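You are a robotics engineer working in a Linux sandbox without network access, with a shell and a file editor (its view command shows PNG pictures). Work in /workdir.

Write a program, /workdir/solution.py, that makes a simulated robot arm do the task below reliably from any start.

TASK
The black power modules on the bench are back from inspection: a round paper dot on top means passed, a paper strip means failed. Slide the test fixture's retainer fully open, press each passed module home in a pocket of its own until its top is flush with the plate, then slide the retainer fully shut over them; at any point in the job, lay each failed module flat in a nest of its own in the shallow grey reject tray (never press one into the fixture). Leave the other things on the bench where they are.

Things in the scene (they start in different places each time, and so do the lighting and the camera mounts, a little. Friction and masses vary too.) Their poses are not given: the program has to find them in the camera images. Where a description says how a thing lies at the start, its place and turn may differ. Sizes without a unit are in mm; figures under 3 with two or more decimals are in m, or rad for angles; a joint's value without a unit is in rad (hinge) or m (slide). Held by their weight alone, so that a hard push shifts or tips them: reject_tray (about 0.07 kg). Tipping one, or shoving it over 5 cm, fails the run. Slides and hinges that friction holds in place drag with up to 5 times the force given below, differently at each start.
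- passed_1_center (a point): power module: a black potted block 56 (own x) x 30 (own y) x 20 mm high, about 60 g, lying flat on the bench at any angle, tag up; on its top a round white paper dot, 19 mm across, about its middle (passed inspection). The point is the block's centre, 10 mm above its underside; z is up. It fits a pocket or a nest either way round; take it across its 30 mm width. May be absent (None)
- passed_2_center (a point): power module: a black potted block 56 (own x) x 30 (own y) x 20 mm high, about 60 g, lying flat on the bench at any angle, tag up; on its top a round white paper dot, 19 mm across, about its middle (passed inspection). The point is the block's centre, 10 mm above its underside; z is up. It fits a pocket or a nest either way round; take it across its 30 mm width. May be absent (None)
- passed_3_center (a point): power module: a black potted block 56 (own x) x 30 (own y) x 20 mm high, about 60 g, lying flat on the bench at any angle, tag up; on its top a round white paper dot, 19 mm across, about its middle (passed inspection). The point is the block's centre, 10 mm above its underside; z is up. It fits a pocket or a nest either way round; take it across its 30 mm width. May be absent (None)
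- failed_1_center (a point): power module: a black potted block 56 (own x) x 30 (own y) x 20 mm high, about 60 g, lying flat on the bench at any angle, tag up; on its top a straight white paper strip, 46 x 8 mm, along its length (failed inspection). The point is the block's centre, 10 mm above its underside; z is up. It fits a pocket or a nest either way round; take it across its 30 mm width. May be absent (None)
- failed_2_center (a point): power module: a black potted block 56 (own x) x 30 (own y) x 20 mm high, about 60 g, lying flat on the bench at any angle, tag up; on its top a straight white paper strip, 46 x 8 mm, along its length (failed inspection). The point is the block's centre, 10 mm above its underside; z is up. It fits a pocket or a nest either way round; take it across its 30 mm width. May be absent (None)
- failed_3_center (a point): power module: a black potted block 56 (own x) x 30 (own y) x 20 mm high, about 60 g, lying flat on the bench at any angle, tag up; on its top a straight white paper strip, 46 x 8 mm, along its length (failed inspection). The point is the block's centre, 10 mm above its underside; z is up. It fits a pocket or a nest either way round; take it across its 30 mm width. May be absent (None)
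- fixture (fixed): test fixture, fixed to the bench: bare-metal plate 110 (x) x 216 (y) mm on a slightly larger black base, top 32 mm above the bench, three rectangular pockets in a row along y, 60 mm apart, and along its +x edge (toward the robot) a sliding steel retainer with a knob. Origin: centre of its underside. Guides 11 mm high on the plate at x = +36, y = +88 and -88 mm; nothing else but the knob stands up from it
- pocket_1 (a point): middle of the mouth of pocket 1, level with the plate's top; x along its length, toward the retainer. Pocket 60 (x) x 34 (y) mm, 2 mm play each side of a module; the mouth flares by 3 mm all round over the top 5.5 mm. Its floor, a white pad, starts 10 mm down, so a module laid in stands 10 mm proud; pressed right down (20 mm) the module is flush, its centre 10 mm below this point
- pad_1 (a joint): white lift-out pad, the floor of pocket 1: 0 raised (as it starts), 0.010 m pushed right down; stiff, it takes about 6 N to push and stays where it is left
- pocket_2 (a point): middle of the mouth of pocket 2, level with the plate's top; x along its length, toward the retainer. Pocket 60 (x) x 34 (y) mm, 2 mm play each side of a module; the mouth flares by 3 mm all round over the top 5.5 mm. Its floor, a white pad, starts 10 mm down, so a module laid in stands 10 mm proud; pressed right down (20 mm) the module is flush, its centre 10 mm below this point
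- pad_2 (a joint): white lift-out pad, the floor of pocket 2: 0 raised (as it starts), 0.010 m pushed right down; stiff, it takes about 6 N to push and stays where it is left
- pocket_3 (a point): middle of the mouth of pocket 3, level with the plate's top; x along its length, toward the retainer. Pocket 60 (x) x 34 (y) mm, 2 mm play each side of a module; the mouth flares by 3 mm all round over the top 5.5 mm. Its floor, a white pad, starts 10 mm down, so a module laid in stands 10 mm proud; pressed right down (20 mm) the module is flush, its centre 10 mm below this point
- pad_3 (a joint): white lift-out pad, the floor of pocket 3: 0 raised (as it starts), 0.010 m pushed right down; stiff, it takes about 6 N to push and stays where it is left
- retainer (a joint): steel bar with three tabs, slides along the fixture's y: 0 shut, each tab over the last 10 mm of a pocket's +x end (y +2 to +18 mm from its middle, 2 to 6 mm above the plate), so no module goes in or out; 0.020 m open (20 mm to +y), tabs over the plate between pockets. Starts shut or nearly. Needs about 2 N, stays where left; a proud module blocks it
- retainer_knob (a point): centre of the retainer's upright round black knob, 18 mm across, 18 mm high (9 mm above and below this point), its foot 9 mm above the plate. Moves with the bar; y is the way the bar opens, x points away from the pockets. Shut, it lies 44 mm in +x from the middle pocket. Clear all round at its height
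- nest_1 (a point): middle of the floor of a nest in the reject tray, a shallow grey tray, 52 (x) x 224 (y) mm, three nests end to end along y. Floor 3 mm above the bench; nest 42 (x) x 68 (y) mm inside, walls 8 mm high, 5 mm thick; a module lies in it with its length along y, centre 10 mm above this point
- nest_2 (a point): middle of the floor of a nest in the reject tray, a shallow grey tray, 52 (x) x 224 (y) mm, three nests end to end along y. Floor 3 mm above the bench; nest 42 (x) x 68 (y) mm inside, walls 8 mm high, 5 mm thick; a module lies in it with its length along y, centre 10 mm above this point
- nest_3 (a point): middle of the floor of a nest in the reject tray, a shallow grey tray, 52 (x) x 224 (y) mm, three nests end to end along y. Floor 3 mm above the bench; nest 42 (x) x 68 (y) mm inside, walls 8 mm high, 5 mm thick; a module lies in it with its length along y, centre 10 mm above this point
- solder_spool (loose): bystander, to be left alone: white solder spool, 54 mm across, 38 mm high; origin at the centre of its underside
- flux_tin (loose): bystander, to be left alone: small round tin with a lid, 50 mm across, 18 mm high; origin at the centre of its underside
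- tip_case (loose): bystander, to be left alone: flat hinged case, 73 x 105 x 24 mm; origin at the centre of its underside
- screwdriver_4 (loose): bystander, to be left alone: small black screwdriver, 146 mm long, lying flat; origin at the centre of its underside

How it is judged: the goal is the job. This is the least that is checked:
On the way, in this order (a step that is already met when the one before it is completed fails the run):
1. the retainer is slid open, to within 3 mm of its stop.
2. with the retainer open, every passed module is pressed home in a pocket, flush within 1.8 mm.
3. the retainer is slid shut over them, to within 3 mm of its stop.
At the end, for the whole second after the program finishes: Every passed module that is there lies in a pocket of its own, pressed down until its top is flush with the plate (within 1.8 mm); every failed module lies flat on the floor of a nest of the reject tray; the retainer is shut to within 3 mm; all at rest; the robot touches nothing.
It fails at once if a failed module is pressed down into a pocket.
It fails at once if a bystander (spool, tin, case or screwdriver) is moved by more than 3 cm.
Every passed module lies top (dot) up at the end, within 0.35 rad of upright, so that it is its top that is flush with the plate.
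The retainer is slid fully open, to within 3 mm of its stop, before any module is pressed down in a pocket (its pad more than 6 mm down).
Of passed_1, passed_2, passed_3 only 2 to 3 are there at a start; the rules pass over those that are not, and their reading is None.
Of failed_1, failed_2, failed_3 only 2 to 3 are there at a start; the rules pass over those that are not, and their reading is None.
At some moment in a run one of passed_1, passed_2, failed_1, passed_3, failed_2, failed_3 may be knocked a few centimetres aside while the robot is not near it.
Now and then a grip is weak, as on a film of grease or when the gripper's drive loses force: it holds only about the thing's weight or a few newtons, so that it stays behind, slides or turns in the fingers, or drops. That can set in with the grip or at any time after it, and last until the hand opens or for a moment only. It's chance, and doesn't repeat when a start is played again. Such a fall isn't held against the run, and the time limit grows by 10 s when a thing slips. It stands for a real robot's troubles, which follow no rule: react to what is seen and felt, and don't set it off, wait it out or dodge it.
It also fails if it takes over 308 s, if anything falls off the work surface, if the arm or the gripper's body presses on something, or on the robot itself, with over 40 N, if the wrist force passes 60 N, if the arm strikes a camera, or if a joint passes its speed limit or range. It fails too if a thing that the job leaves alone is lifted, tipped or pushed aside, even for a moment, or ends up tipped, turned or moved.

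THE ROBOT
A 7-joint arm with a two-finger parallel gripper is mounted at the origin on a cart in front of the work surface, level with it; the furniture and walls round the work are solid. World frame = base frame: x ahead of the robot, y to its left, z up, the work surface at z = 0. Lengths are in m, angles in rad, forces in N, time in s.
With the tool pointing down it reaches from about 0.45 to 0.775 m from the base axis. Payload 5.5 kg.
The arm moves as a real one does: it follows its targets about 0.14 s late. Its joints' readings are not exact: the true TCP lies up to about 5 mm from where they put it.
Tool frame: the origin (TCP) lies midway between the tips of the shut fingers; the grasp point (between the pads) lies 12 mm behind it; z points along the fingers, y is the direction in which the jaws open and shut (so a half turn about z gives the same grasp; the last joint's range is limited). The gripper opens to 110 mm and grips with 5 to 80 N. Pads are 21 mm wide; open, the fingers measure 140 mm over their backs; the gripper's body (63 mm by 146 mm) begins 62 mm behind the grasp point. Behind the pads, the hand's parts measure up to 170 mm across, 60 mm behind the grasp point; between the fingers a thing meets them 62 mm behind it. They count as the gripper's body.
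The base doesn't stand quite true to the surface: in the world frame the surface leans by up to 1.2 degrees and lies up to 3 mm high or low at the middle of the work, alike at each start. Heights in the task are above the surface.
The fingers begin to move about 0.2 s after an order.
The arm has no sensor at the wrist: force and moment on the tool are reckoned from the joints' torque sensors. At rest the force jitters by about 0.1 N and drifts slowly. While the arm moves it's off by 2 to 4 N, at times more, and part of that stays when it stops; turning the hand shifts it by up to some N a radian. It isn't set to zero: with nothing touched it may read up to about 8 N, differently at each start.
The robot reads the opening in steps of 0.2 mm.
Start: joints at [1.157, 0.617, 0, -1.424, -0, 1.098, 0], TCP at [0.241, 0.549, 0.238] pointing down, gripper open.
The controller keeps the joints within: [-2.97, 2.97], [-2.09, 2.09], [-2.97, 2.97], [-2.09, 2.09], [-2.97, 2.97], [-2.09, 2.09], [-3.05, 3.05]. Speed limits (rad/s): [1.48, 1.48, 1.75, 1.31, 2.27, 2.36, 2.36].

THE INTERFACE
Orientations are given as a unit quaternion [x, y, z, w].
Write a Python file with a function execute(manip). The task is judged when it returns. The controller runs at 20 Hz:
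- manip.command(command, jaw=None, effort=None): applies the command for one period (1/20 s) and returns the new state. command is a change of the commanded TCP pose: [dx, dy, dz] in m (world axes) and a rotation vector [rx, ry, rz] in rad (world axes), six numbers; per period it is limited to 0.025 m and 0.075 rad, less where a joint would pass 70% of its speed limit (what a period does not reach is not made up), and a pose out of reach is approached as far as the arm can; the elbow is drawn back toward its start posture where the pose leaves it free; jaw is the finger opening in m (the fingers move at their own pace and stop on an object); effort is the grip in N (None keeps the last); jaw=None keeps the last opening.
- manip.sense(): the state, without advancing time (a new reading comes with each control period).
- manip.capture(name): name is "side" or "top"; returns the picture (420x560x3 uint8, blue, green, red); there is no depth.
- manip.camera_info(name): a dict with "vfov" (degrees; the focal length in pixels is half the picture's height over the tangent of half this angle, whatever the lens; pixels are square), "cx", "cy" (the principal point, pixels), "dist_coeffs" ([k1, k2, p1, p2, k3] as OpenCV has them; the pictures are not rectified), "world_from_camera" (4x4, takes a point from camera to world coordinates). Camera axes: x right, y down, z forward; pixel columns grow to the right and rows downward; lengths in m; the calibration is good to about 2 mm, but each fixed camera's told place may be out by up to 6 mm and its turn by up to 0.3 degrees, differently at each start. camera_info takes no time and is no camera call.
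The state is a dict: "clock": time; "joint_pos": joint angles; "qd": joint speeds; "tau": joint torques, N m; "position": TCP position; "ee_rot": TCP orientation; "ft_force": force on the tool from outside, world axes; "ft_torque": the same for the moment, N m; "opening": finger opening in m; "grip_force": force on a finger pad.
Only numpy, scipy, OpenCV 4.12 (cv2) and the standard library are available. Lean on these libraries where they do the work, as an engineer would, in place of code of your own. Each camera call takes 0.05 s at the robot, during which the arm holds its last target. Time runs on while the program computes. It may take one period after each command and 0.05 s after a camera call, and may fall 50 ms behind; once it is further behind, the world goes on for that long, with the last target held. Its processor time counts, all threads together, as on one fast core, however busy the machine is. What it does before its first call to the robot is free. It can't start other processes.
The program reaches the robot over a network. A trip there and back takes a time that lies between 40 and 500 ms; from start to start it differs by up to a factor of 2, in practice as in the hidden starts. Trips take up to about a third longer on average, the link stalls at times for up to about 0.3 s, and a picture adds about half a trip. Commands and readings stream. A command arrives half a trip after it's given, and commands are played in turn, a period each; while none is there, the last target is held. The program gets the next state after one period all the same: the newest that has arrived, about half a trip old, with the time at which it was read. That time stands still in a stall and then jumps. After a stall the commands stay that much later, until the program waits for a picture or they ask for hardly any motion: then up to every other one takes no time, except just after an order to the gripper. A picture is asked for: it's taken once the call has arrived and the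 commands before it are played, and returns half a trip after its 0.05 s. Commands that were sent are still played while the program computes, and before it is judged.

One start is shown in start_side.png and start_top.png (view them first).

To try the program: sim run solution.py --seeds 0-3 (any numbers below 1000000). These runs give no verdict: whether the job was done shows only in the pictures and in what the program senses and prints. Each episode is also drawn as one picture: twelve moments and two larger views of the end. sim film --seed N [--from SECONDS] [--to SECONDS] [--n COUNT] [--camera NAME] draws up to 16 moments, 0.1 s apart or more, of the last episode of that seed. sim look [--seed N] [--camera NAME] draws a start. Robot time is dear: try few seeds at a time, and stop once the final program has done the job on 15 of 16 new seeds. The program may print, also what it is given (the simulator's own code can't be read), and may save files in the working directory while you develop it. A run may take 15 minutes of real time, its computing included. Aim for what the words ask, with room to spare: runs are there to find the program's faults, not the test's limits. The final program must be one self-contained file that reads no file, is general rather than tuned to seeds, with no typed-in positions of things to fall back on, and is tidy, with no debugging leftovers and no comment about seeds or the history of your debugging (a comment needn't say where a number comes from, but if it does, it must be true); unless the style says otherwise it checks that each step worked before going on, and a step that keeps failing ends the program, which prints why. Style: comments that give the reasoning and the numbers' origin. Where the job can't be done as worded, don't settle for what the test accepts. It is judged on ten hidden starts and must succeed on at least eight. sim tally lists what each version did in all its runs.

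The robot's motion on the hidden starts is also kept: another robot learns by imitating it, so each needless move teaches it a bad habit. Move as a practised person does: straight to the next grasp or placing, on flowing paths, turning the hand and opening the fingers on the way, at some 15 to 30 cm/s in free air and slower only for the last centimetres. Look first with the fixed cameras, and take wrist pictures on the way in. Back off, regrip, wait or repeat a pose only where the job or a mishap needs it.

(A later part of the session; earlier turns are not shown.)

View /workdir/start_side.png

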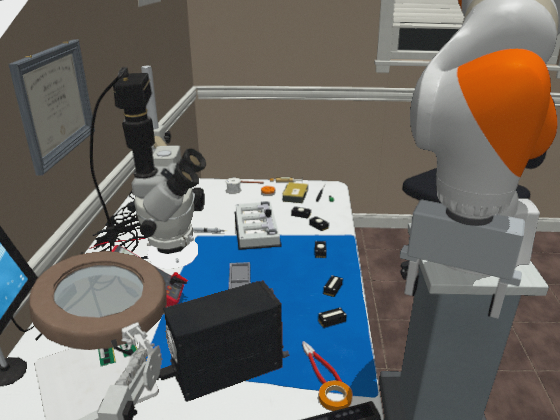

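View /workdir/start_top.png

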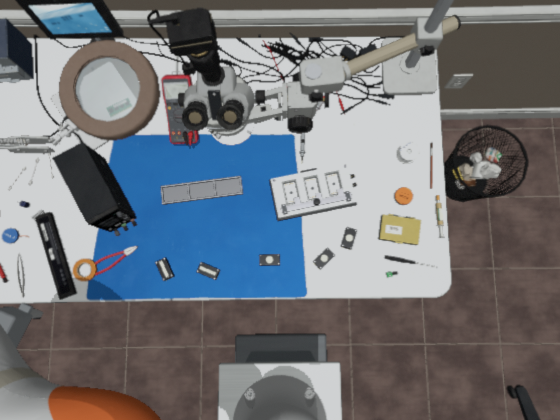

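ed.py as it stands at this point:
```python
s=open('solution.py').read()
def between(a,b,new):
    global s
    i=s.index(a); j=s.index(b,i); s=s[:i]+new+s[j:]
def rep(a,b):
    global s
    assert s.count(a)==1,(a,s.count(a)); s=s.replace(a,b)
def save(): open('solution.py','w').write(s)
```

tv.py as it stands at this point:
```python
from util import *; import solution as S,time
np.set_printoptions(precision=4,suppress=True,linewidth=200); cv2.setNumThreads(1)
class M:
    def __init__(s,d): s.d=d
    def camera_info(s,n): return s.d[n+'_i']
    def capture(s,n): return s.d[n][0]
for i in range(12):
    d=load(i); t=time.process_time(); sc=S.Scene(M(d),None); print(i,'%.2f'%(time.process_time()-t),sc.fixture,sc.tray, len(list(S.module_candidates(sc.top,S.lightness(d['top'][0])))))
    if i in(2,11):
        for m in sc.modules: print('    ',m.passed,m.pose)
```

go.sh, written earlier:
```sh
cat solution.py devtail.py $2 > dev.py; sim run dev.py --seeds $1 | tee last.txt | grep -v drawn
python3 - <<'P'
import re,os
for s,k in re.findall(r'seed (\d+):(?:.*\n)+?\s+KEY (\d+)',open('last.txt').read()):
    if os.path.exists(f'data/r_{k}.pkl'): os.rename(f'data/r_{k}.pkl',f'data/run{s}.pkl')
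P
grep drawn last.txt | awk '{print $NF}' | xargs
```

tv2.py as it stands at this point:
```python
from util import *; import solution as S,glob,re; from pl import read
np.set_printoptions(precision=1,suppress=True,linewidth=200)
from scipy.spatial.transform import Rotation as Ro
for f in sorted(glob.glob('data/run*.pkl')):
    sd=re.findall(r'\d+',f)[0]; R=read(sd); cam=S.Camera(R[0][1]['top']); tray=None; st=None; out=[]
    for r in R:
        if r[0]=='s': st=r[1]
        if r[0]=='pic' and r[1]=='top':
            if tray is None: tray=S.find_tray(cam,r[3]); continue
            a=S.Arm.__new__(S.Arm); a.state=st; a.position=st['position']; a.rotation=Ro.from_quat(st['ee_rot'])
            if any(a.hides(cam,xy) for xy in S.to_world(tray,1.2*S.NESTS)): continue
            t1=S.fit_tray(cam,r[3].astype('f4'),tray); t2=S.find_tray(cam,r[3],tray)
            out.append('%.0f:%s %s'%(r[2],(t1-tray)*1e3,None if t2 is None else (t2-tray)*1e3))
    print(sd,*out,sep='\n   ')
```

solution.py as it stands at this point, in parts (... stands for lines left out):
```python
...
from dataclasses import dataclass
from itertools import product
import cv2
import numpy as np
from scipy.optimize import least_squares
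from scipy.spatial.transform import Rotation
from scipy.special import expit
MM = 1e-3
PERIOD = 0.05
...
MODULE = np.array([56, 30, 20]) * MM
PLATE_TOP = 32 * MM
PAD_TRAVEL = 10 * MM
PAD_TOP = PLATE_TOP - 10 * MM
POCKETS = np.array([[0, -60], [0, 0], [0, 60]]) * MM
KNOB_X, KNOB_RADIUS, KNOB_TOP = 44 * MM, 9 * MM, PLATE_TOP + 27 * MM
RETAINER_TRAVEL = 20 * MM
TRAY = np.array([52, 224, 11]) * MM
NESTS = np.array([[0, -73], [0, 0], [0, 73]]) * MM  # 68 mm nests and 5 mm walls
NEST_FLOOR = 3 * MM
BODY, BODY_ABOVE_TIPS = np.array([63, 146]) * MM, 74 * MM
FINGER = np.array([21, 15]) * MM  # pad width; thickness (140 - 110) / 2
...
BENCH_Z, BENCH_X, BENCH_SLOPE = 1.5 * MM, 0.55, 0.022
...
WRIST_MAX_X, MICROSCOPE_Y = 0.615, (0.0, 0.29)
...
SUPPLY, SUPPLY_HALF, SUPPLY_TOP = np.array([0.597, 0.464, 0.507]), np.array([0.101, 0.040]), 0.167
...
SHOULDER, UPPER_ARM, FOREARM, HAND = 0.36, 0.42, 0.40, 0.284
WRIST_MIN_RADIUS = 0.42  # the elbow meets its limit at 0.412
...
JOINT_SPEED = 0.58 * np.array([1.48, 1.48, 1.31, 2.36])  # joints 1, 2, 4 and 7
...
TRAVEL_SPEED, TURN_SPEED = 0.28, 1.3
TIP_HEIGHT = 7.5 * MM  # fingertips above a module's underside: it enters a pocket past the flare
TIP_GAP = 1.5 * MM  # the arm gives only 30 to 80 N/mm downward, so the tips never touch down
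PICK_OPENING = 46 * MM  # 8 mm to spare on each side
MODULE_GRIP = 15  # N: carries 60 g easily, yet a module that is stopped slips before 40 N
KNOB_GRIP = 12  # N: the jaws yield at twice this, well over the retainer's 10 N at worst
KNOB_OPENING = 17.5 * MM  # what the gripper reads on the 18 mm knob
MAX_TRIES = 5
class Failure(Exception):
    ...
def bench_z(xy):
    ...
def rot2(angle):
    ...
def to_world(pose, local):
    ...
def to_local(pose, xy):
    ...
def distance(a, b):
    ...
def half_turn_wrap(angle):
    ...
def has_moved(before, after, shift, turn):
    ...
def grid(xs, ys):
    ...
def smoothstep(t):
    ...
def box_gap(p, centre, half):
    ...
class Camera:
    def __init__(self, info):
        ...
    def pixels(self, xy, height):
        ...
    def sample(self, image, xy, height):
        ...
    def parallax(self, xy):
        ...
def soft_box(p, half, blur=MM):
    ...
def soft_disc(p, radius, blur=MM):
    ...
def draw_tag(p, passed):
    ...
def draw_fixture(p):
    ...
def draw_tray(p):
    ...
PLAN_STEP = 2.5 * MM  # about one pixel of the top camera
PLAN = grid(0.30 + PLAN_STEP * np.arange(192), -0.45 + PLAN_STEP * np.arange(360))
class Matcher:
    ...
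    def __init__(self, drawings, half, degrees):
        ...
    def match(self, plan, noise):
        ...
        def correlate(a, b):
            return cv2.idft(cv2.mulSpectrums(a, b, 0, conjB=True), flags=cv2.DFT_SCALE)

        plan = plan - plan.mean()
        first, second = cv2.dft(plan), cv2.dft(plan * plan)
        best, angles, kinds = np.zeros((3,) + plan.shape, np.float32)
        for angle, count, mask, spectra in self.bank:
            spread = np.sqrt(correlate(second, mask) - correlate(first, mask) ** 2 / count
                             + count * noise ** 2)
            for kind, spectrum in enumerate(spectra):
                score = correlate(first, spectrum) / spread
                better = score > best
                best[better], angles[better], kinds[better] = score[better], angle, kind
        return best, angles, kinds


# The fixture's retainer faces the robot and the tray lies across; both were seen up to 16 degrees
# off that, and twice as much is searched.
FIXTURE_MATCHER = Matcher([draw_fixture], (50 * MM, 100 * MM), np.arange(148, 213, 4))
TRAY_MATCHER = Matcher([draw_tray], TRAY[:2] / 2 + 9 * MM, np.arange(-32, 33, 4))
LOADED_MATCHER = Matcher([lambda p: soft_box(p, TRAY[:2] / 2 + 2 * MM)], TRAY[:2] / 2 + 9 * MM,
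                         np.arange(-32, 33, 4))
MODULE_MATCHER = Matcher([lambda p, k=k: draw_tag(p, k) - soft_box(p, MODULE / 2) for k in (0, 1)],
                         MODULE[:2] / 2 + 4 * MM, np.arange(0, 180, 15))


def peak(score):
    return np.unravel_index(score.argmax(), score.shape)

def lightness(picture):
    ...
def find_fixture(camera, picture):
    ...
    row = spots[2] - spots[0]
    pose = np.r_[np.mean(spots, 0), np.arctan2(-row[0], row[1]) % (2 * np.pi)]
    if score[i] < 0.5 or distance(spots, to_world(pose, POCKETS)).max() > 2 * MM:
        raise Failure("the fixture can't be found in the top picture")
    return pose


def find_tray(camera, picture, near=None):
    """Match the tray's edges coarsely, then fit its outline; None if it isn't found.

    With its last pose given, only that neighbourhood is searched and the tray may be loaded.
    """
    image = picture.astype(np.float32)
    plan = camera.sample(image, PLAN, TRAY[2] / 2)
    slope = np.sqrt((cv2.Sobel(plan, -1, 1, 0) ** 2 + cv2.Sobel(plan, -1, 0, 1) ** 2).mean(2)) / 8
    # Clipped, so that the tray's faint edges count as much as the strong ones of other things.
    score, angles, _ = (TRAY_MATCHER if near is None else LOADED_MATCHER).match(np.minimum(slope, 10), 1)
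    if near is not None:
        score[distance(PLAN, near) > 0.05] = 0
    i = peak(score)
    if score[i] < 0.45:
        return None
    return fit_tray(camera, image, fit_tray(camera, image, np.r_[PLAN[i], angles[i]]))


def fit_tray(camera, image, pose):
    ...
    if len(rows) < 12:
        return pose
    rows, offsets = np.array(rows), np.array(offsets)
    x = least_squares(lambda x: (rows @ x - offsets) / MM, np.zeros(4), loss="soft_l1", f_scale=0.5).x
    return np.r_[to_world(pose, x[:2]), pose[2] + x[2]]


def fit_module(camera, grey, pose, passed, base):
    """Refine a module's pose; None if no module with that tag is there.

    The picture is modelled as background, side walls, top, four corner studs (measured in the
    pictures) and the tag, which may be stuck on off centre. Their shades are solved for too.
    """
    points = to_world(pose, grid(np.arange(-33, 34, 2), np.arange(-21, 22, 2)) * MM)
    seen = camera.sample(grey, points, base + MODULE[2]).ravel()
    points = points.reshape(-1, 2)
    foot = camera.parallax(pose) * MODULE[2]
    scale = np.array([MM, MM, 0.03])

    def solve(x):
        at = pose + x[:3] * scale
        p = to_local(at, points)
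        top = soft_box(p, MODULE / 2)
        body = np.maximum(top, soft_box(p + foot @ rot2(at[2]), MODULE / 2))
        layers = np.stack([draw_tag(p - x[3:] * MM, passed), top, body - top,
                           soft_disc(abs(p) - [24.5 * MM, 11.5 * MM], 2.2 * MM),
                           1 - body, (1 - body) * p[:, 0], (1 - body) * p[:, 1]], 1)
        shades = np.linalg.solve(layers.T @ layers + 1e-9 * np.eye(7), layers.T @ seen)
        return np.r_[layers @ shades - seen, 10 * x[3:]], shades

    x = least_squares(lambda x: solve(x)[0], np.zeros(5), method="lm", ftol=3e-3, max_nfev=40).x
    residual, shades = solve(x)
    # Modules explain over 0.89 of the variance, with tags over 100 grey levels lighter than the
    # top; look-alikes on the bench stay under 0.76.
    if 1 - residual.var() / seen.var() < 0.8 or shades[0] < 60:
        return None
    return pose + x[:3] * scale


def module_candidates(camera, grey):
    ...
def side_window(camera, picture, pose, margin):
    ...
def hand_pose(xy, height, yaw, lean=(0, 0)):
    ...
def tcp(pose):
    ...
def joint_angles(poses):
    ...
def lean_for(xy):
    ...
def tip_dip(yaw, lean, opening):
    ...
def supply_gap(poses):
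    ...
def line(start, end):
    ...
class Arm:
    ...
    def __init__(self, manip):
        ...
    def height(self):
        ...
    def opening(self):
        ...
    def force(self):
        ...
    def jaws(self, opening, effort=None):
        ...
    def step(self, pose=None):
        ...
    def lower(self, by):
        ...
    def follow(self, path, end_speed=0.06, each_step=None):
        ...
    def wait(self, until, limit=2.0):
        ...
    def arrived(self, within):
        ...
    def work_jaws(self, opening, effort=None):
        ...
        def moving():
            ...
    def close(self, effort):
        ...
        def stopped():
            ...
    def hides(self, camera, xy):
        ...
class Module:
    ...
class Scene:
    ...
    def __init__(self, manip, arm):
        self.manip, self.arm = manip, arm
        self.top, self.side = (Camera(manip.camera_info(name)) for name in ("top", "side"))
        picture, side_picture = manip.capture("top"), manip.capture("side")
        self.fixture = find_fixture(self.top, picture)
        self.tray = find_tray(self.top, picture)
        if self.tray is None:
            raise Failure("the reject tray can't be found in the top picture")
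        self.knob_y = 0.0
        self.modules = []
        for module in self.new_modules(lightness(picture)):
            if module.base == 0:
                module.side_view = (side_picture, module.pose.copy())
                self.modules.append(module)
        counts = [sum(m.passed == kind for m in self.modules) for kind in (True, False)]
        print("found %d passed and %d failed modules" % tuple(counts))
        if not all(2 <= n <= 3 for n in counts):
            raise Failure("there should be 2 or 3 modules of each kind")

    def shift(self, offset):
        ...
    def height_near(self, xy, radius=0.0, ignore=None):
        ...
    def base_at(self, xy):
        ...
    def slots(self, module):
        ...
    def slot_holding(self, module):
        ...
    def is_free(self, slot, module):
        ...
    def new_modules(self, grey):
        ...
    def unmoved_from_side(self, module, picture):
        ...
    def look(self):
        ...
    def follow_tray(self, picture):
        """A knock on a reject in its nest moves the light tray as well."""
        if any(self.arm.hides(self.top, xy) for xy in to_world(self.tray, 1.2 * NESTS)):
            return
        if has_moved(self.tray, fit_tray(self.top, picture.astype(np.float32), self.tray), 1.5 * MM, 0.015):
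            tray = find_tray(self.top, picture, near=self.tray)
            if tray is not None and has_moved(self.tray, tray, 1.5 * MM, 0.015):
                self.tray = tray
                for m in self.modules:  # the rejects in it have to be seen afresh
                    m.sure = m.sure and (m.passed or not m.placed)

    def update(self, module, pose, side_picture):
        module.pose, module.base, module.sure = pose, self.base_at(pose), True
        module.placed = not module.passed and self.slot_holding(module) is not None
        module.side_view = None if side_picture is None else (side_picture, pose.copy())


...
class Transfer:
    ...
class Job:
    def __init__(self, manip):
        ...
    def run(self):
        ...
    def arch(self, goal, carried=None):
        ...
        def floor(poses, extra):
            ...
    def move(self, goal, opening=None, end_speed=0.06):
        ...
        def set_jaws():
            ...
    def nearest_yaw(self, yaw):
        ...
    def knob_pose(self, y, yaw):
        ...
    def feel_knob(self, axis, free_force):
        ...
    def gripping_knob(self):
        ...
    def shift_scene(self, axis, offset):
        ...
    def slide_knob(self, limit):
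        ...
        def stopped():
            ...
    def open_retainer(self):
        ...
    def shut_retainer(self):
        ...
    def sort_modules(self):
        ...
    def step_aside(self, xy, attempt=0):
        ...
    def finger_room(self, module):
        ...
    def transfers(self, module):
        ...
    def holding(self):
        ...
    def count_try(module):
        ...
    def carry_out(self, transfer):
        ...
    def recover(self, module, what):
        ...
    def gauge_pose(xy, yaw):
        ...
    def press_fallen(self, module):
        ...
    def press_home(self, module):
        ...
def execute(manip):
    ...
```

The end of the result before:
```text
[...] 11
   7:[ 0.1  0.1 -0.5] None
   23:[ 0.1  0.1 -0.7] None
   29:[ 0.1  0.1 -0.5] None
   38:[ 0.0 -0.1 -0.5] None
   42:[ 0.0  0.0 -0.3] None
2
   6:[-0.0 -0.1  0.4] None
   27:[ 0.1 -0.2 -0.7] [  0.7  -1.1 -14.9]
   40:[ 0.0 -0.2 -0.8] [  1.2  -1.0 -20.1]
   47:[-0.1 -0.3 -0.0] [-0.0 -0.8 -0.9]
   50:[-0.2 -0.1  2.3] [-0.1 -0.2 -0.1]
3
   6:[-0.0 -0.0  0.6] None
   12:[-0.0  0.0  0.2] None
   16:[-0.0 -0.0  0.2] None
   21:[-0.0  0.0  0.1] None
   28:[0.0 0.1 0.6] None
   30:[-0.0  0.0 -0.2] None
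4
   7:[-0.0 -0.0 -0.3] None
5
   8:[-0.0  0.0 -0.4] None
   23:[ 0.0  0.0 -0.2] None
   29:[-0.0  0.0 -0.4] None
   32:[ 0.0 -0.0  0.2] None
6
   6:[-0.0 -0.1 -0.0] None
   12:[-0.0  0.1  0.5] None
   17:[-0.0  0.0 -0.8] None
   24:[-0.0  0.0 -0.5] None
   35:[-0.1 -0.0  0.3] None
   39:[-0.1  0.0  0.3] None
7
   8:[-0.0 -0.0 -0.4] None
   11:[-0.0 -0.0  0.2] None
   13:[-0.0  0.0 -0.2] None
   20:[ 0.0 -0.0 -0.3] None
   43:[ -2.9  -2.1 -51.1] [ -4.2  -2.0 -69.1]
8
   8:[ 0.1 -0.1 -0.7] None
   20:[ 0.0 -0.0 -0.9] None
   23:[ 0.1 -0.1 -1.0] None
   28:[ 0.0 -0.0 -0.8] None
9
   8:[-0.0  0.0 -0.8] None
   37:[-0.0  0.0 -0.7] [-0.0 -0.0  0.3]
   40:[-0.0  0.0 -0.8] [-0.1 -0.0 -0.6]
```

```bash
cd /workdir; python3 - <<'E'
from ed import *
between("def find_tray(","def fit_module(",'''def find_tray(camera, picture):
    """Match the empty tray's edges coarsely, then fit its outline."""
    plan = camera.sample(picture.astype(np.float32), PLAN, TRAY[2] / 2)
    slope = np.sqrt((cv2.Sobel(plan, -1, 1, 0) ** 2 + cv2.Sobel(plan, -1, 0, 1) ** 2).mean(2)) / 8
    # Clipped, so that the tray's faint edges count as much as the strong ones of other things.
    score, angles, _ = TRAY_MATCHER.match(np.minimum(slope, 10), 1)
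    i = peak(score)
    pose = fit_tray(camera, picture, np.r_[PLAN[i], angles[i]]) if score[i] > 0.45 else None
    if pose is None:
        raise Failure("the reject tray can't be found in the top picture")
    return pose


def fit_tray(camera, picture, pose, reaches=(8 * MM, 8 * MM)):
    """Fit the tray's outline to short scans across its four sides; None if it doesn't fit.

    Each round scans as far to either side of the last estimate as its entry in reaches says.
    """
    image = picture.astype(np.float32)
    for reach in reaches:
        scan = np.arange(-reach, reach + 0.1 * MM, 0.5 * MM)
        rows, offsets = [], []
        for (axis, count), side in product(((0, 20), (1, 6)), (-1, 1)):
            stations = np.linspace(-1, 1, count) * (TRAY[1 - axis] / 2 - 9 * MM)
            local = grid(side * (TRAY[axis] / 2 + scan), stations)
            points = to_world(pose, local[..., ::-1] if axis else local)
            # On a side facing away from the camera the outline is the rim, otherwise the foot.
            away = side * rot2(pose[2])[:, axis] @ camera.parallax(points.mean((0, 1))) > 0
            colours = camera.sample(image, points, TRAY[2] * away)
            contrast = np.linalg.norm(colours - colours[-3:].mean(0), axis=2)
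            for station, across in zip(stations, contrast.T):
                level = min(np.median(across[:14]) / 2, 25)  # capped, or a black module would set it
                if level > 5:
                    offsets.append(side * scan[np.nonzero(across > level)[0][-1]])
                    rows.append([0, 1, station, side] if axis else [1, 0, -station, side])
        if len(rows) < 15:
            return None
        rows, offsets = np.array(rows), np.array(offsets)
        # The unknowns are shift, turn, and by how much blur widens the outline.
        fit = least_squares(lambda x: (rows @ x - offsets) / MM, np.zeros(4), lambda x: rows / MM,
                            loss="soft_l1", f_scale=0.5, ftol=1e-3)
        pose = np.r_[to_world(pose, fit.x[:2]), pose[2] + fit.x[2]]
    return pose if np.median(abs(fit.fun)) < 1 else None


''')
between("LOADED_MATCHER =","MODULE_MATCHER = ","")
rep('''        if self.tray is None:
            raise Failure("the reject tray can't be found in the top picture")
''','')
between("        if has_moved(self.tray, fit_tray(","    def update(self",'''        tray = fit_tray(self.top, picture, self.tray, [8 * MM])
        if tray is not None and not has_moved(self.tray, tray, 1.5 * MM, 0.015):
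            return
        tray = fit_tray(self.top, picture, self.tray, np.array([22, 14, 8, 8]) * MM)
        if tray is not None and has_moved(self.tray, tray, 1.5 * MM, 0.015):
            self.tray = tray
            for m in self.modules:  # the rejects in it have to be seen afresh
                m.sure = m.sure and (m.passed or not m.placed)

''')
save()
s=open('tv2.py').read()
s=s.replace("t1=S.fit_tray(cam,r[3].astype('f4'),tray); t2=S.find_tray(cam,r[3],tray)","W=np.array([22,14,8,8])*1e-3; t2=S.fit_tray(cam,r[3],tray,W); rs=np.random.RandomState(0); ts=[S.fit_tray(cam,r[3],tray+rs.uniform(-1,1,3)*[.01,.015,.08],W) for _ in range(6)]")
s=s.replace("(t1-tray)*1e3,None","[None if t is None or t2 is None else round(float(S.distance(t,t2)*1e3),1) for t in ts],None")
open('tv2.py','w').write(s)
E
python3 tv2.py; python3 tv.py | grep -v found
```

```text
0
   6:[0.0, 0.0, 0.0, 0.1, 0.1, 0.1] [ 0.1 -0.3 -0.3]
   38:[0.1, 0.0, 0.0, 0.0, 0.0, 0.0] [ 0.2 -0.4  2.1]
   41:[0.1, 0.1, 0.1, 0.1, 0.0, 0.0] [0.0 0.3 2.8]
1
   7:[0.0, 0.1, 0.0, 0.0, 0.0, 0.0] [-0.0  0.1  0.2]
   13:[0.0, 0.0, 0.1, 0.0, 0.1, 0.0] [-0.1  0.0  0.0]
   17:[0.0, 0.0, 0.0, 0.0, 0.0, 0.0] [ 0.0 -0.0  0.5]
   22:[0.1, 0.0, 0.0, 0.0, 0.0, 0.0] [-0.0  0.1  0.2]
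   27:[0.0, 0.0, 0.0, 0.0, 0.0, 0.0] [ 0.0 -0.1  0.4]
   34:[0.0, 0.0, 0.0, 0.0, 0.0, 0.0] [-0.0 -0.0  0.8]
   38:[0.0, 0.0, 0.0, 0.0, 0.0, 0.0] [-0.0  0.0  0.1]
10
   8:[0.0, 0.1, 0.1, 0.1, 0.1, 0.0] [-0.1  0.1 -0.3]
   30:[0.0, 0.0, 0.0, 0.0, 0.0, 0.0] [  4.9  -0.1 -50.4]
11
   7:[0.1, 0.1, 0.0, 0.1, 0.1, 0.1] [0.1 0.1 0.0]
   23:[0.0, 0.0, 0.1, 0.1, 0.1, 0.0] [ 0.1  0.2 -0.4]
   29:[0.1, 0.0, 0.1, 0.2, 0.1, 0.2] [ 0.0 -0.1 -0.3]
   38:[0.0, 0.0, 0.0, 0.1, 0.0, 0.1] [ 0.0  0.0 -0.5]
   42:[0.1, 0.1, 0.1, 0.0, 0.1, 0.0] [ 0.0 -0.0  0.1]
2
   6:[0.1, 0.1, 0.1, 0.1, 0.5, 0.0] [-0.0 -0.1  0.9]
   27:[0.0, 0.1, 0.0, 0.0, 0.0, 0.0] [ 0.1 -0.2 -1.1]
   40:[0.5, 0.0, 0.1, 0.1, 0.0, 0.2] [-0.1 -0.7 -0.9]
   47:[0.0, 0.1, 0.0, 0.1, 0.0, 0.2] [-0.0 -0.2  0.2]
   50:[0.1, 0.1, 0.2, 0.1, 0.1, 0.2] [-0.2 -0.2  2.1]
3
   6:[0.0, 0.1, 0.0, 0.0, 0.0, 0.0] [-0.0 -0.0  0.5]
   12:[0.1, 0.0, 0.0, 0.0, 0.0, 0.0] [-0.0  0.0  0.0]
   16:[0.0, 0.0, 0.0, 0.0, 0.0, 0.0] [-0.0 -0.0  0.1]
   21:[0.0, 0.0, 0.0, 0.0, 0.0, 0.1] [-0.0 -0.0  0.4]
   28:[0.0, 0.1, 0.1, 0.0, 0.0, 0.0] [-0.0 -0.0  1.0]
   30:[0.1, 0.0, 0.0, 0.1, 0.1, 0.1] [-0.1 -0.1 -0.4]
4
   7:[0.0, 0.0, 0.0, 0.0, 0.0, 0.0] [ 0.0 -0.1 -0.4]
5
   8:[0.0, 0.0, 0.1, 0.0, 0.0, 0.1] [ 0.0 -0.0  0.1]
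   23:[0.0, 0.0, 0.0, 0.0, 0.0, 0.0] [-0.0 -0.0 -0.7]
   29:[0.0, 0.0, 0.1, 0.1, 0.0, 0.0] [-0.1  0.0 -0.6]
   32:[0.0, 0.0, 0.0, 0.0, 0.1, 0.0] [-0.0 -0.0  0.2]
6
   6:[0.0, 0.0, 0.0, 0.1, 0.1, 0.0] [-0.1 -0.1  0.2]
   12:[0.0, 0.0, 0.0, 0.0, 0.0, 0.0] [-0.0  0.1  0.7]
   17:[0.0, 0.0, 0.0, 0.1, 0.0, 0.0] [-0.1 -0.0 -1.2]
   24:[0.0, 0.0, 0.0, 0.1, 0.0, 0.0] [-0.0  0.0 -0.5]
   35:[0.1, 0.0, 26.9, 3.1, 27.1, 0.1] [-0.1 -0.0  0.3]
   39:[0.0, 0.0, 0.0, 0.0, 0.0, 0.0] [-0.1  0.0  0.5]
7
   8:[0.1, 0.0, 0.1, 0.0, 0.1, 0.1] [-0.0 -0.0  0.4]
   11:[0.0, 0.0, 0.0, 0.0, 0.0, 0.0] [ 0.0 -0.0  0.3]
   13:[0.0, 0.1, 0.0, 0.0, 0.0, 0.0] [ 0.0 -0.0 -0.5]
   20:[0.0, 0.0, 0.0, 0.0, 0.1, 0.0] [-0.0 -0.0  0.2]
   43:[0.0, 0.0, 0.0, 0.0, 0.1, 0.1] [ -4.1  -2.1 -69.1]
8
   8:[0.0, 0.1, 0.0, 0.1, 0.0, 0.0] [-0.0 -0.0 -0.5]
   20:[0.0, 0.0, 0.0, 0.1, 0.0, 0.0] [ 0.0 -0.0 -1.6]
   23:[0.0, 0.0, 0.0, 0.0, 0.0, 0.0] [ 0.0 -0.1 -1.4]
   28:[0.0, 0.1, 0.0, 0.1, 0.1, 0.1] [ 0.0 -0.0 -1.4]
9
   8:[0.1, 0.0, 0.0, 0.0, 0.0, 0.0] [-0.0  0.0 -0.1]
   37:[0.1, 0.1, 0.1, 0.1, 0.1, 0.0] [-0.0 -0.0 -0.0]
   40:[0.0, 0.0, 0.0, 0.0, 0.0, 0.0] [-0.0  0.0  0.0]
0 0.44 [0.6197 0.2032 2.9448] [ 0.6063 -0.0824  0.1273] 7
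1 0.38 [ 0.5787 -0.1458  3.3175] [ 0.6272  0.1699 -0.0562] 6
2 0.34 [0.5812 0.1134 2.977 ] [ 0.6115 -0.1745 -0.268 ] 8
     True [ 0.4493 -0.2031  2.6077]
     False [ 0.4363 -0.0229  0.6148]
     True [0.4394 0.1395 1.6677]
     False [ 0.4123 -0.1254  1.9928]
     True [0.3746 0.3165 2.8912]
     False [0.4009 0.237  2.9787]
3 0.38 [ 0.5411 -0.1739  3.1738] [ 0.6376  0.1291 -0.2017] 6
4 0.43 [0.5995 0.179  2.9667] [ 0.5809 -0.0879 -0.2022] 6
5 0.31 [ 0.5754 -0.1463  3.0546] [ 0.5982  0.2124 -0.2787] 7
6 0.34 [0.6527 0.1871 3.0946] [ 0.6413 -0.0893 -0.1004] 7
7 0.29 [ 0.5433 -0.0971  3.0415] [0.5744 0.1755 0.1954] 8
8 0.33 [0.6158 0.2061 3.2541] [ 0.5928 -0.1442 -0.0815] 6
9 0.41 [ 0.6269 -0.1553  3.2501] [0.564  0.1279 0.2493] 7
10 0.28 [0.6033 0.1809 2.9999] [ 0.574  -0.0968  0.2001] 5
11 0.34 [0.5972 0.1895 2.9534] [ 0.5778 -0.1489 -0.2216] 7
     True [ 0.474  -0.0029  2.6919]
     True [ 0.4089 -0.234   0.6094]
     True [0.4645 0.2464 0.5783]
     False [0.4566 0.0793 1.5895]
     False [ 0.4563 -0.1598  1.0806]
```

```bash
cd /workdir; python3 - <<'E'
from ed import *
rep('''                level = min(np.median(across[:14]) / 2, 25)  # capped, or a black module would set it
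''','''                # Half the tray's contrast; the wall's bounds it, or a black module would set it.
                level = min(np.median(across[:14]), max(np.median(across[on_wall]), 50)) / 2
''')
rep('''        rows, offsets = [], []
''','''        on_wall = abs(scan + 3 * MM) < 1.6 * MM
        rows, offsets = [], []
''')
save()
E
python3 tv.py | grep -E "^(11|2|6) "; python3 tv2.py | grep -E "^   (30|43|27|40)"; bash go.sh 4,8,12-17
```

```text
2 0.35 [0.5812 0.1134 2.977 ] [ 0.6108 -0.1758 -0.2677] 8
6 0.27 [0.6527 0.1871 3.0946] [ 0.641  -0.0892 -0.1017] 7
11 0.20 [0.5972 0.1895 2.9534] [ 0.5774 -0.1481 -0.2204] 7
   27:[0.0, 0.0, 0.1, 0.0, 0.0, 0.1] [-0.1 -0.0 -0.9]
   30:[0.1, 0.1, 0.2, 0.1, 0.1, 0.1] [  5.2  -0.7 -53.2]
   27:[4.3, 5.8, 5.2, 0.0, 0.4, 0.8] [ 0.2  0.7 -1.0]
   40:[1.0, 1.1, 1.0, 1.0, 1.0, 0.1] [ 0.2  0.4 -1.6]
   30:[0.1, 0.1, 0.2, 0.1, 0.0, 0.1] [0.1 0.1 0.1]
   43:[0.1, 0.0, 0.1, 0.0, 0.1, 0.2] [ -4.2  -2.0 -69.7]
   40:[0.0, 0.0, 0.0, 0.0, 0.1, 0.0] [ 0.0 -0.1  0.0]
seed 4: ran (40.09 s, 0.37 s of it while the program computed)
  peaks (forces smoothed over 0.04 s; joint_speed as a share of its limit): {'wrist_N': 28.34, 'joint_speed': 0.68}
  printed:
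    KEY 335727
    0.0 found 2 passed and 3 failed modules
    7.0 retainer open; the camera was off by -6.4, 0.0 mm
    7.6   -> F pick [ 0.427 -0.027  0.008  3.617  0.     0.   ] place [ 0.602 -0.018  0.014  4.506  0.     0.   ] open 46
    11.2    DBG support -0.7
    11.2   -> F pick [0.456 0.051 0.008 5.738 0.    0.   ] place [ 0.587 -0.089  0.014  4.506  0.     0.   ] open 46
    15.5    DBG support -0.4
    15.5   -> F pick [0.413 0.216 0.008 4.446 0.    0.   ] place [ 0.572 -0.16   0.014  4.506  0.     0.   ] open 46
    20.8    DBG support -1.2
    20.8      upd F placed [2.7 2.6] -1.7 deg
    20.8   -> P pick [ 0.454 -0.102  0.008  3.206  0.     0.   ] place [0.595 0.119 0.034 2.967 0.    0.   ] open 46
    26.7    DBG untouched 9.92 drag 11.7
    27.6 pressed home: -0.3 mm from flush at 18 N
    27.6      upd F placed [-1.6  2.7] 0.7 deg
    27.6      upd F placed [3.3 3.2] 0.3 deg
    27.6   -> P pick [ 0.486  0.326  0.008  2.895 -0.31   0.078] place [ 0.616  0.237  0.037  2.967 -0.315  0.056] open 46
    33.7    DBG untouched 10.04 drag 12.4
    34.8 pressed home: -0.0 mm from flush at 18 N
    38.2 retainer shut, -0.6 mm from where its stop should be
    38.6 job done
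seed 8: ran (46.17 s, 0.36 s of it while the program computed)
  peaks (forces smoothed over 0.04 s; joint_speed as a share of its limit): {'wrist_N': 26.38, 'joint_speed': 0.65}
  printed:
    KEY 308644
    0.0 found 3 passed and 2 failed modules
    7.4 retainer open; the camera was off by -1.7, -1.1 mm
    8.0   -> F pick [ 0.445 -0.156  0.008  1.724  0.     0.   ] place [ 0.594 -0.143  0.014  1.488  0.     0.   ] open 46
    12.1    DBG support -0.6
    12.1   -> F pick [ 0.468 -0.252  0.008  1.212  0.     0.   ] place [ 0.588 -0.216  0.014  1.488  0.     0.   ] open 46
    15.8    DBG support -0.6
    15.8   -> P pick [ 0.47  -0.024  0.008  1.745  0.     0.   ] place [0.611 0.267 0.034 3.254 0.    0.   ] open 46
    17.9 the jaws closed to 2.1 mm: looking for it
    17.9      upd F placed [-0.5  0.6] 0.8 deg
    17.9      unsure [array([ 0.47 , -0.024])]
    17.9      ASIDE (array([ 0.47022174, -0.02431067]),)
    19.7      upd F placed [-0.6  0.5] -1.3 deg
    19.7      upd P loose [ 71.8 -20.4] -0.3 deg
    19.7   -> P pick [0.482 0.225 0.008 2.379 0.    0.   ] place [0.611 0.267 0.034 3.254 0.    0.   ] open 46
    24.7    DBG untouched 10.76 drag 12.7
    25.4 pressed home: 0.1 mm from flush at 19 N
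    25.4   -> P pick [0.478 0.05  0.008 1.74  0.    0.   ] place [ 0.617  0.207  0.034  3.254 -0.008  0.   ] open 46
    32.0    DBG untouched 10.29 drag 11.7
    33.2 pressed home: -0.1 mm from flush at 18 N
    33.2   -> P pick [ 0.467  0.333  0.008  2.521 -0.26   0.186] place [ 0.624  0.148  0.037  3.254 -0.318 -0.036] open 46
    39.8    DBG untouched 10.04 drag 11.7
    41.0 pressed home: -0.3 mm from flush at 18 N
    44.3 retainer shut, -0.6 mm from where its stop should be
    44.7 job done
seed 12: ran (42.93 s, 0.17 s of it while the program computed)
  peaks (forces smoothed over 0.04 s; joint_speed as a share of its limit): {'wrist_N': 25.17, 'joint_speed': 0.57}
  printed:
    KEY 314169
    0.0 found 2 passed and 3 failed modules
    8.6 retainer open; the camera was off by -1.7, 5.1 mm
    9.1   -> F pick [0.44  0.017 0.008 4.113 0.    0.   ] place [0.529 0.113 0.014 4.482 0.    0.   ] open 46
    12.6    DBG support -0.9
    12.6   -> F pick [0.406 0.137 0.008 3.672 0.    0.   ] place [0.546 0.184 0.014 4.482 0.    0.   ] open 46
    16.3    DBG support -1.2
    16.3      upd P loose [75.5 -0.2] 0.4 deg
    16.3   -> F pick [0.466 0.226 0.008 6.042 0.    0.   ] place [0.563 0.255 0.014 4.482 0.    0.   ] open 46
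    21.0    DBG support -0.5
    21.0      upd F placed [1.3 0.5] 0.3 deg
    21.0   -> P pick [ 0.462 -0.213  0.008  1.918  0.     0.   ] place [ 0.608 -0.086  0.034  3.012  0.     0.   ] open 46
    27.7    DBG untouched 10.29 drag 7.2
    28.5 pressed home: -0.2 mm from flush at 12 N
    28.5      upd F placed [1.3 0.2] 1.3 deg
    28.5      upd F placed [-2.9 -0.6] 1.3 deg
    28.5   -> P pick [ 0.481  0.341  0.008  3.275 -0.079 -0.011] place [ 0.6   -0.145  0.034  3.012 -0.079  0.01 ] open 46
    36.7    DBG untouched 9.92 drag 9.4
    37.7 pressed home: -0.2 mm from flush at 17 N
    41.0 retainer shut, -0.7 mm from where its stop should be
    41.4 job done
seed 13: ran (45.08 s, 0.23 s of it while the program computed)
  peaks (forces smoothed over 0.04 s; joint_speed as a share of its limit): {'wrist_N': 29.69, 'joint_speed': 0.56}
  printed:
    KEY 333733
    0.0 found 3 passed and 2 failed modules
    8.0 retainer open; the camera was off by 2.2, 3.7 mm
    8.5   -> F pick [ 0.456 -0.022  0.008  3.905  0.     0.   ] place [0.541 0.129 0.014 4.411 0.    0.   ] open 46
    11.9    DBG support -0.8
    11.9   -> F pick [0.414 0.305 0.008 4.624 0.    0.   ] place [0.584 0.269 0.014 4.411 0.    0.   ] open 46
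    16.3    DBG support -0.7
    16.3      upd F placed [ 0.6 -0.2] -0.5 deg
    16.3   -> P pick [0.441 0.087 0.008 4.053 0.    0.   ] place [ 0.595 -0.051  0.034  3.043  0.     0.   ] open 46
    22.6    DBG untouched 10.28 drag 9.9
    24.5 pressed home: -0.3 mm from flush at 16 N
    24.5      upd F placed [1.1 0.1] 0.5 deg
    24.5   -> P pick [ 0.429 -0.139  0.008  1.603  0.     0.   ] place [ 0.589 -0.11   0.034  3.043  0.     0.   ] open 46
    31.2    DBG untouched 10.03 drag 13.1
    32.3 pressed home: -0.2 mm from flush at 19 N
    32.3   -> P pick [0.427 0.21  0.008 3.417 0.    0.   ] place [ 0.583 -0.17   0.034  3.043  0.     0.   ] open 46
    39.2    DBG untouched 10.29 drag 13.0
    40.1 pressed home: -0.1 mm from flush at 19 N
    43.2 retainer shut, -0.6 mm from where its stop should be
    43.6 job done
seed 14: ran (67.19 s, 0.59 s of it while the program computed)
  peaks (forces smoothed over 0.04 s; joint_speed as a share of its limit): {'wrist_N': 30.13, 'joint_speed': 0.67}
  printed:
    KEY 309872
    0.0 found 3 passed and 2 failed modules
    8.4 retainer open; the camera was off by -0.9, 8.5 mm
    8.9   -> F pick [0.449 0.05  0.008 4.671 0.    0.   ] place [ 0.659  0.244  0.02   4.846 -0.155  0.   ] open 46
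    13.2    DBG support -0.7
    13.2   -> F pick [0.457 0.189 0.008 5.32  0.    0.   ] place [ 0.669  0.171  0.021  4.846 -0.189  0.   ] open 46
    17.1    DBG support -0.5
    17.1   -> P pick [ 0.435 -0.109  0.008  3.575  0.     0.   ] place [ 0.585 -0.079  0.034  3.29   0.     0.   ] open 46
    23.3    DBG untouched 10.16 drag 13.5
    24.8 pressed home: -0.3 mm from flush at 20 N
    24.8      upd F placed [2.4 0.8] 10.1 deg
    24.8      upd F placed [-0.1  0.3] 6.1 deg
    24.8   -> F pick [ 0.658  0.246  0.015  1.881 -0.073  0.229] place [ 0.659  0.244  0.016  1.705 -0.032  0.238] open 46
    28.1 the module slipped out: looking for it
    28.1      unsure [array([0.658, 0.246])]
    28.1      ASIDE (array([0.65772273, 0.24595573]),)
    30.3      upd F loose [-0.5  1.5] 0.8 deg
    30.3   -> F pick [ 0.656  0.245  0.015  1.895 -0.077  0.227] place [ 0.659  0.244  0.016  1.705 -0.032  0.238] open 46
    34.3    DBG support -0.8
    34.3      unsure [array([0.394, 0.326])]
    34.3   -> P pick [ 0.47  -0.208  0.008  3.634  0.     0.   ] place [ 0.603 -0.198  0.034  3.29   0.     0.   ] open 46
    41.0    DBG untouched 10.17 drag 13.0
    41.7 pressed home: -0.0 mm from flush at 19 N
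    41.7      upd F placed [0.4 1.4] -0.3 deg
    41.7      upd F placed [-0.6  0.4] 0.9 deg
    41.7      upd P loose [-0.7 -0.2] 0.7 deg
    41.7      TRAY moved [-1.2 -0.4 30.7]
    41.7   -> P pick [0.395 0.326 0.008 5.628 0.    0.   ] place [ 0.594 -0.139  0.034  3.29   0.     0.   ] open 46
    50.1    DBG untouched 10.16 drag 11.8
    51.4 pressed home: -0.3 mm from flush at 17 N
    51.4      upd F placed [0.6 0.7] -0.2 deg
    51.4      upd F loose [8.9 6.7] -5.5 deg
    51.4      TRAY moved [-1.5  1.  -3.9]
    51.4   -> F pick [ 0.659  0.178  0.019  4.872 -0.157  0.   ] place [ 0.666  0.172  0.021  4.873 -0.18   0.   ] open 46
    54.9    DBG support -0.6
    58.6 retainer shut, 1.3 mm from where its stop should be
    59.1      upd F placed [-0.1  1.9] 0.3 deg
    59.1      upd F placed [0.5 1.1] 0.2 deg
    59.1      TRAY moved [-3.3 -0.4  2.7]
    59.1   -> F pick [ 0.655  0.244  0.015  4.843 -0.031  0.238] place [ 0.651  0.244  0.016  4.876 -0.039  0.237] open 46
    62.9    DBG support -0.8
    62.9      ASIDE (array([0.65076611, 0.24371672, 1.7343372 ]), 0)
    65.2      upd F placed [-0.2 -0.7] -0.1 deg
    65.7 job done
seed 15: ran (34.86 s, 0.23 s of it while the program computed)
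  peaks (forces smoothed over 0.04 s; joint_speed as a share of its limit): {'wrist_N': 28.18, 'joint_speed': 0.57}
  printed:
    KEY 313648
    0.0 found 2 passed and 2 failed modules
    7.1 retainer open; the camera was off by -2.8, 3.4 mm
    7.7   -> F pick [0.407 0.122 0.008 2.795 0.005 0.001] place [ 0.629 -0.122  0.014  1.483  0.     0.   ] open 46
    11.7    DBG support -0.9
    11.7   -> F pick [ 0.426 -0.     0.008  1.736  0.    -0.   ] place [ 0.623 -0.195  0.014  1.483  0.     0.   ] open 46
    16.2    DBG support -0.6
    16.2   -> P pick [ 0.415 -0.238  0.008  2.713  0.     0.   ] place [0.574 0.117 0.034 2.96  0.    0.   ] open 46
    22.5    DBG untouched 10.02 drag 12.6
    23.4 pressed home: -0.2 mm from flush at 19 N
    23.4      upd F placed [ 3.4 -2. ] 1.0 deg
    23.4      upd F placed [ 1.5 -2.4] 1.1 deg
    23.4   -> P pick [0.428 0.245 0.008 3.814 0.    0.   ] place [0.585 0.176 0.034 2.96  0.    0.   ] open 46
    28.8    DBG untouched 10.64 drag 12.1
    29.8 pressed home: -0.2 mm from flush at 19 N
    33.0 retainer shut, -0.7 mm from where its stop should be
    33.4 job done
seed 16: ran (37.3 s, 0.61 s of it while the program computed)
  peaks (forces smoothed over 0.04 s; joint_speed as a share of its limit): {'wrist_N': 29.18, 'joint_speed': 0.53}
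  printed:
    KEY 307047
    0.0 found 2 passed and 2 failed modules
    8.2 retainer open; the camera was off by -3.2, -3.3 mm
    8.6   -> F pick [ 0.436 -0.006  0.008  3.546  0.     0.   ] place [0.588 0.199 0.014 4.926 0.    0.   ] open 46
    12.9    DBG support -1.1
    12.9   -> F pick [0.439 0.225 0.008 3.738 0.    0.   ] place [0.604 0.128 0.014 4.926 0.    0.   ] open 46
    17.4    DBG support -0.9
    17.4      unsure [array([0.454, 0.077])]
    17.4   -> P pick [ 0.47  -0.125  0.008  5.178  0.     0.   ] place [ 0.596 -0.105  0.034  3.08   0.     0.   ] open 46
    24.2    DBG untouched 10.17 drag 12.0
    25.1 pressed home: -0.3 mm from flush at 18 N
    25.1      upd F placed [3.5 2.8] -0.3 deg
    25.1      upd F placed [3.9 2.5] 1.2 deg
    25.1   -> P pick [0.454 0.077 0.008 1.996 0.    0.   ] place [ 0.593 -0.165  0.034  3.08   0.     0.   ] open 46
    31.6    DBG untouched 10.17 drag 13.1
    32.3 pressed home: -0.1 mm from flush at 19 N
    35.4 retainer shut, -0.4 mm from where its stop should be
    35.8 job done
seed 17: ran (44.87 s, 0.22 s of it while the program computed)
  peaks (forces smoothed over 0.04 s; joint_speed as a share of its limit): {'wrist_N': 28.45, 'joint_speed': 0.56}
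  printed:
    KEY 330834
    0.0 found 3 passed and 2 failed modules
    6.9 retainer open; the camera was off by -6.6, 2.6 mm
    7.4   -> F pick [ 0.464 -0.013  0.008  2.625  0.     0.   ] place [ 0.579 -0.132  0.014  1.635  0.     0.   ] open 46
    11.1    DBG support -0.8
    11.1   -> F pick [0.431 0.293 0.008 2.129 0.    0.   ] place [ 0.575 -0.059  0.014  1.635  0.     0.   ] open 46
    16.8    DBG support -0.9
    16.8   -> P pick [0.419 0.098 0.008 2.017 0.    0.   ] place [0.585 0.154 0.034 3.088 0.    0.   ] open 46
    22.4    DBG untouched 10.16 drag 6.7
    23.0 pressed home: -0.0 mm from flush at 13 N
    23.0      upd F placed [0.3 1.4] -0.0 deg
    23.0      upd F placed [1.8 1.4] -0.1 deg
    23.0   -> P pick [0.447 0.184 0.008 3.199 0.    0.   ] place [0.589 0.214 0.034 3.088 0.    0.   ] open 46
    25.3 the module stayed behind: taking it again
    25.3   -> P pick [0.447 0.184 0.008 3.199 0.    0.   ] place [0.589 0.214 0.034 3.088 0.    0.   ] open 46
    29.8    DBG untouched 10.40 drag 9.4
    30.7 pressed home: -0.1 mm from flush at 16 N
    30.7   -> P pick [ 0.46  -0.212  0.008  4.584  0.     0.   ] place [0.592 0.274 0.034 3.088 0.    0.   ] open 46
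    38.5    DBG untouched 10.15 drag 12.0
    39.2 pressed home: -0.0 mm from flush at 18 N
    43.0 retainer shut, -0.6 mm from where its stop should be
    43.4 job done
8 run
/workdir/pics/film_44_4.png /workdir/pics/film_44_8.png /workdir/pics/film_44_12.png /workdir/pics/film_44_13.png /workdir/pics/film_44_14.png /workdir/pics/film_44_15.png /workdir/pics/film_44_16.png /workdir/pics/film_44_17.png
```

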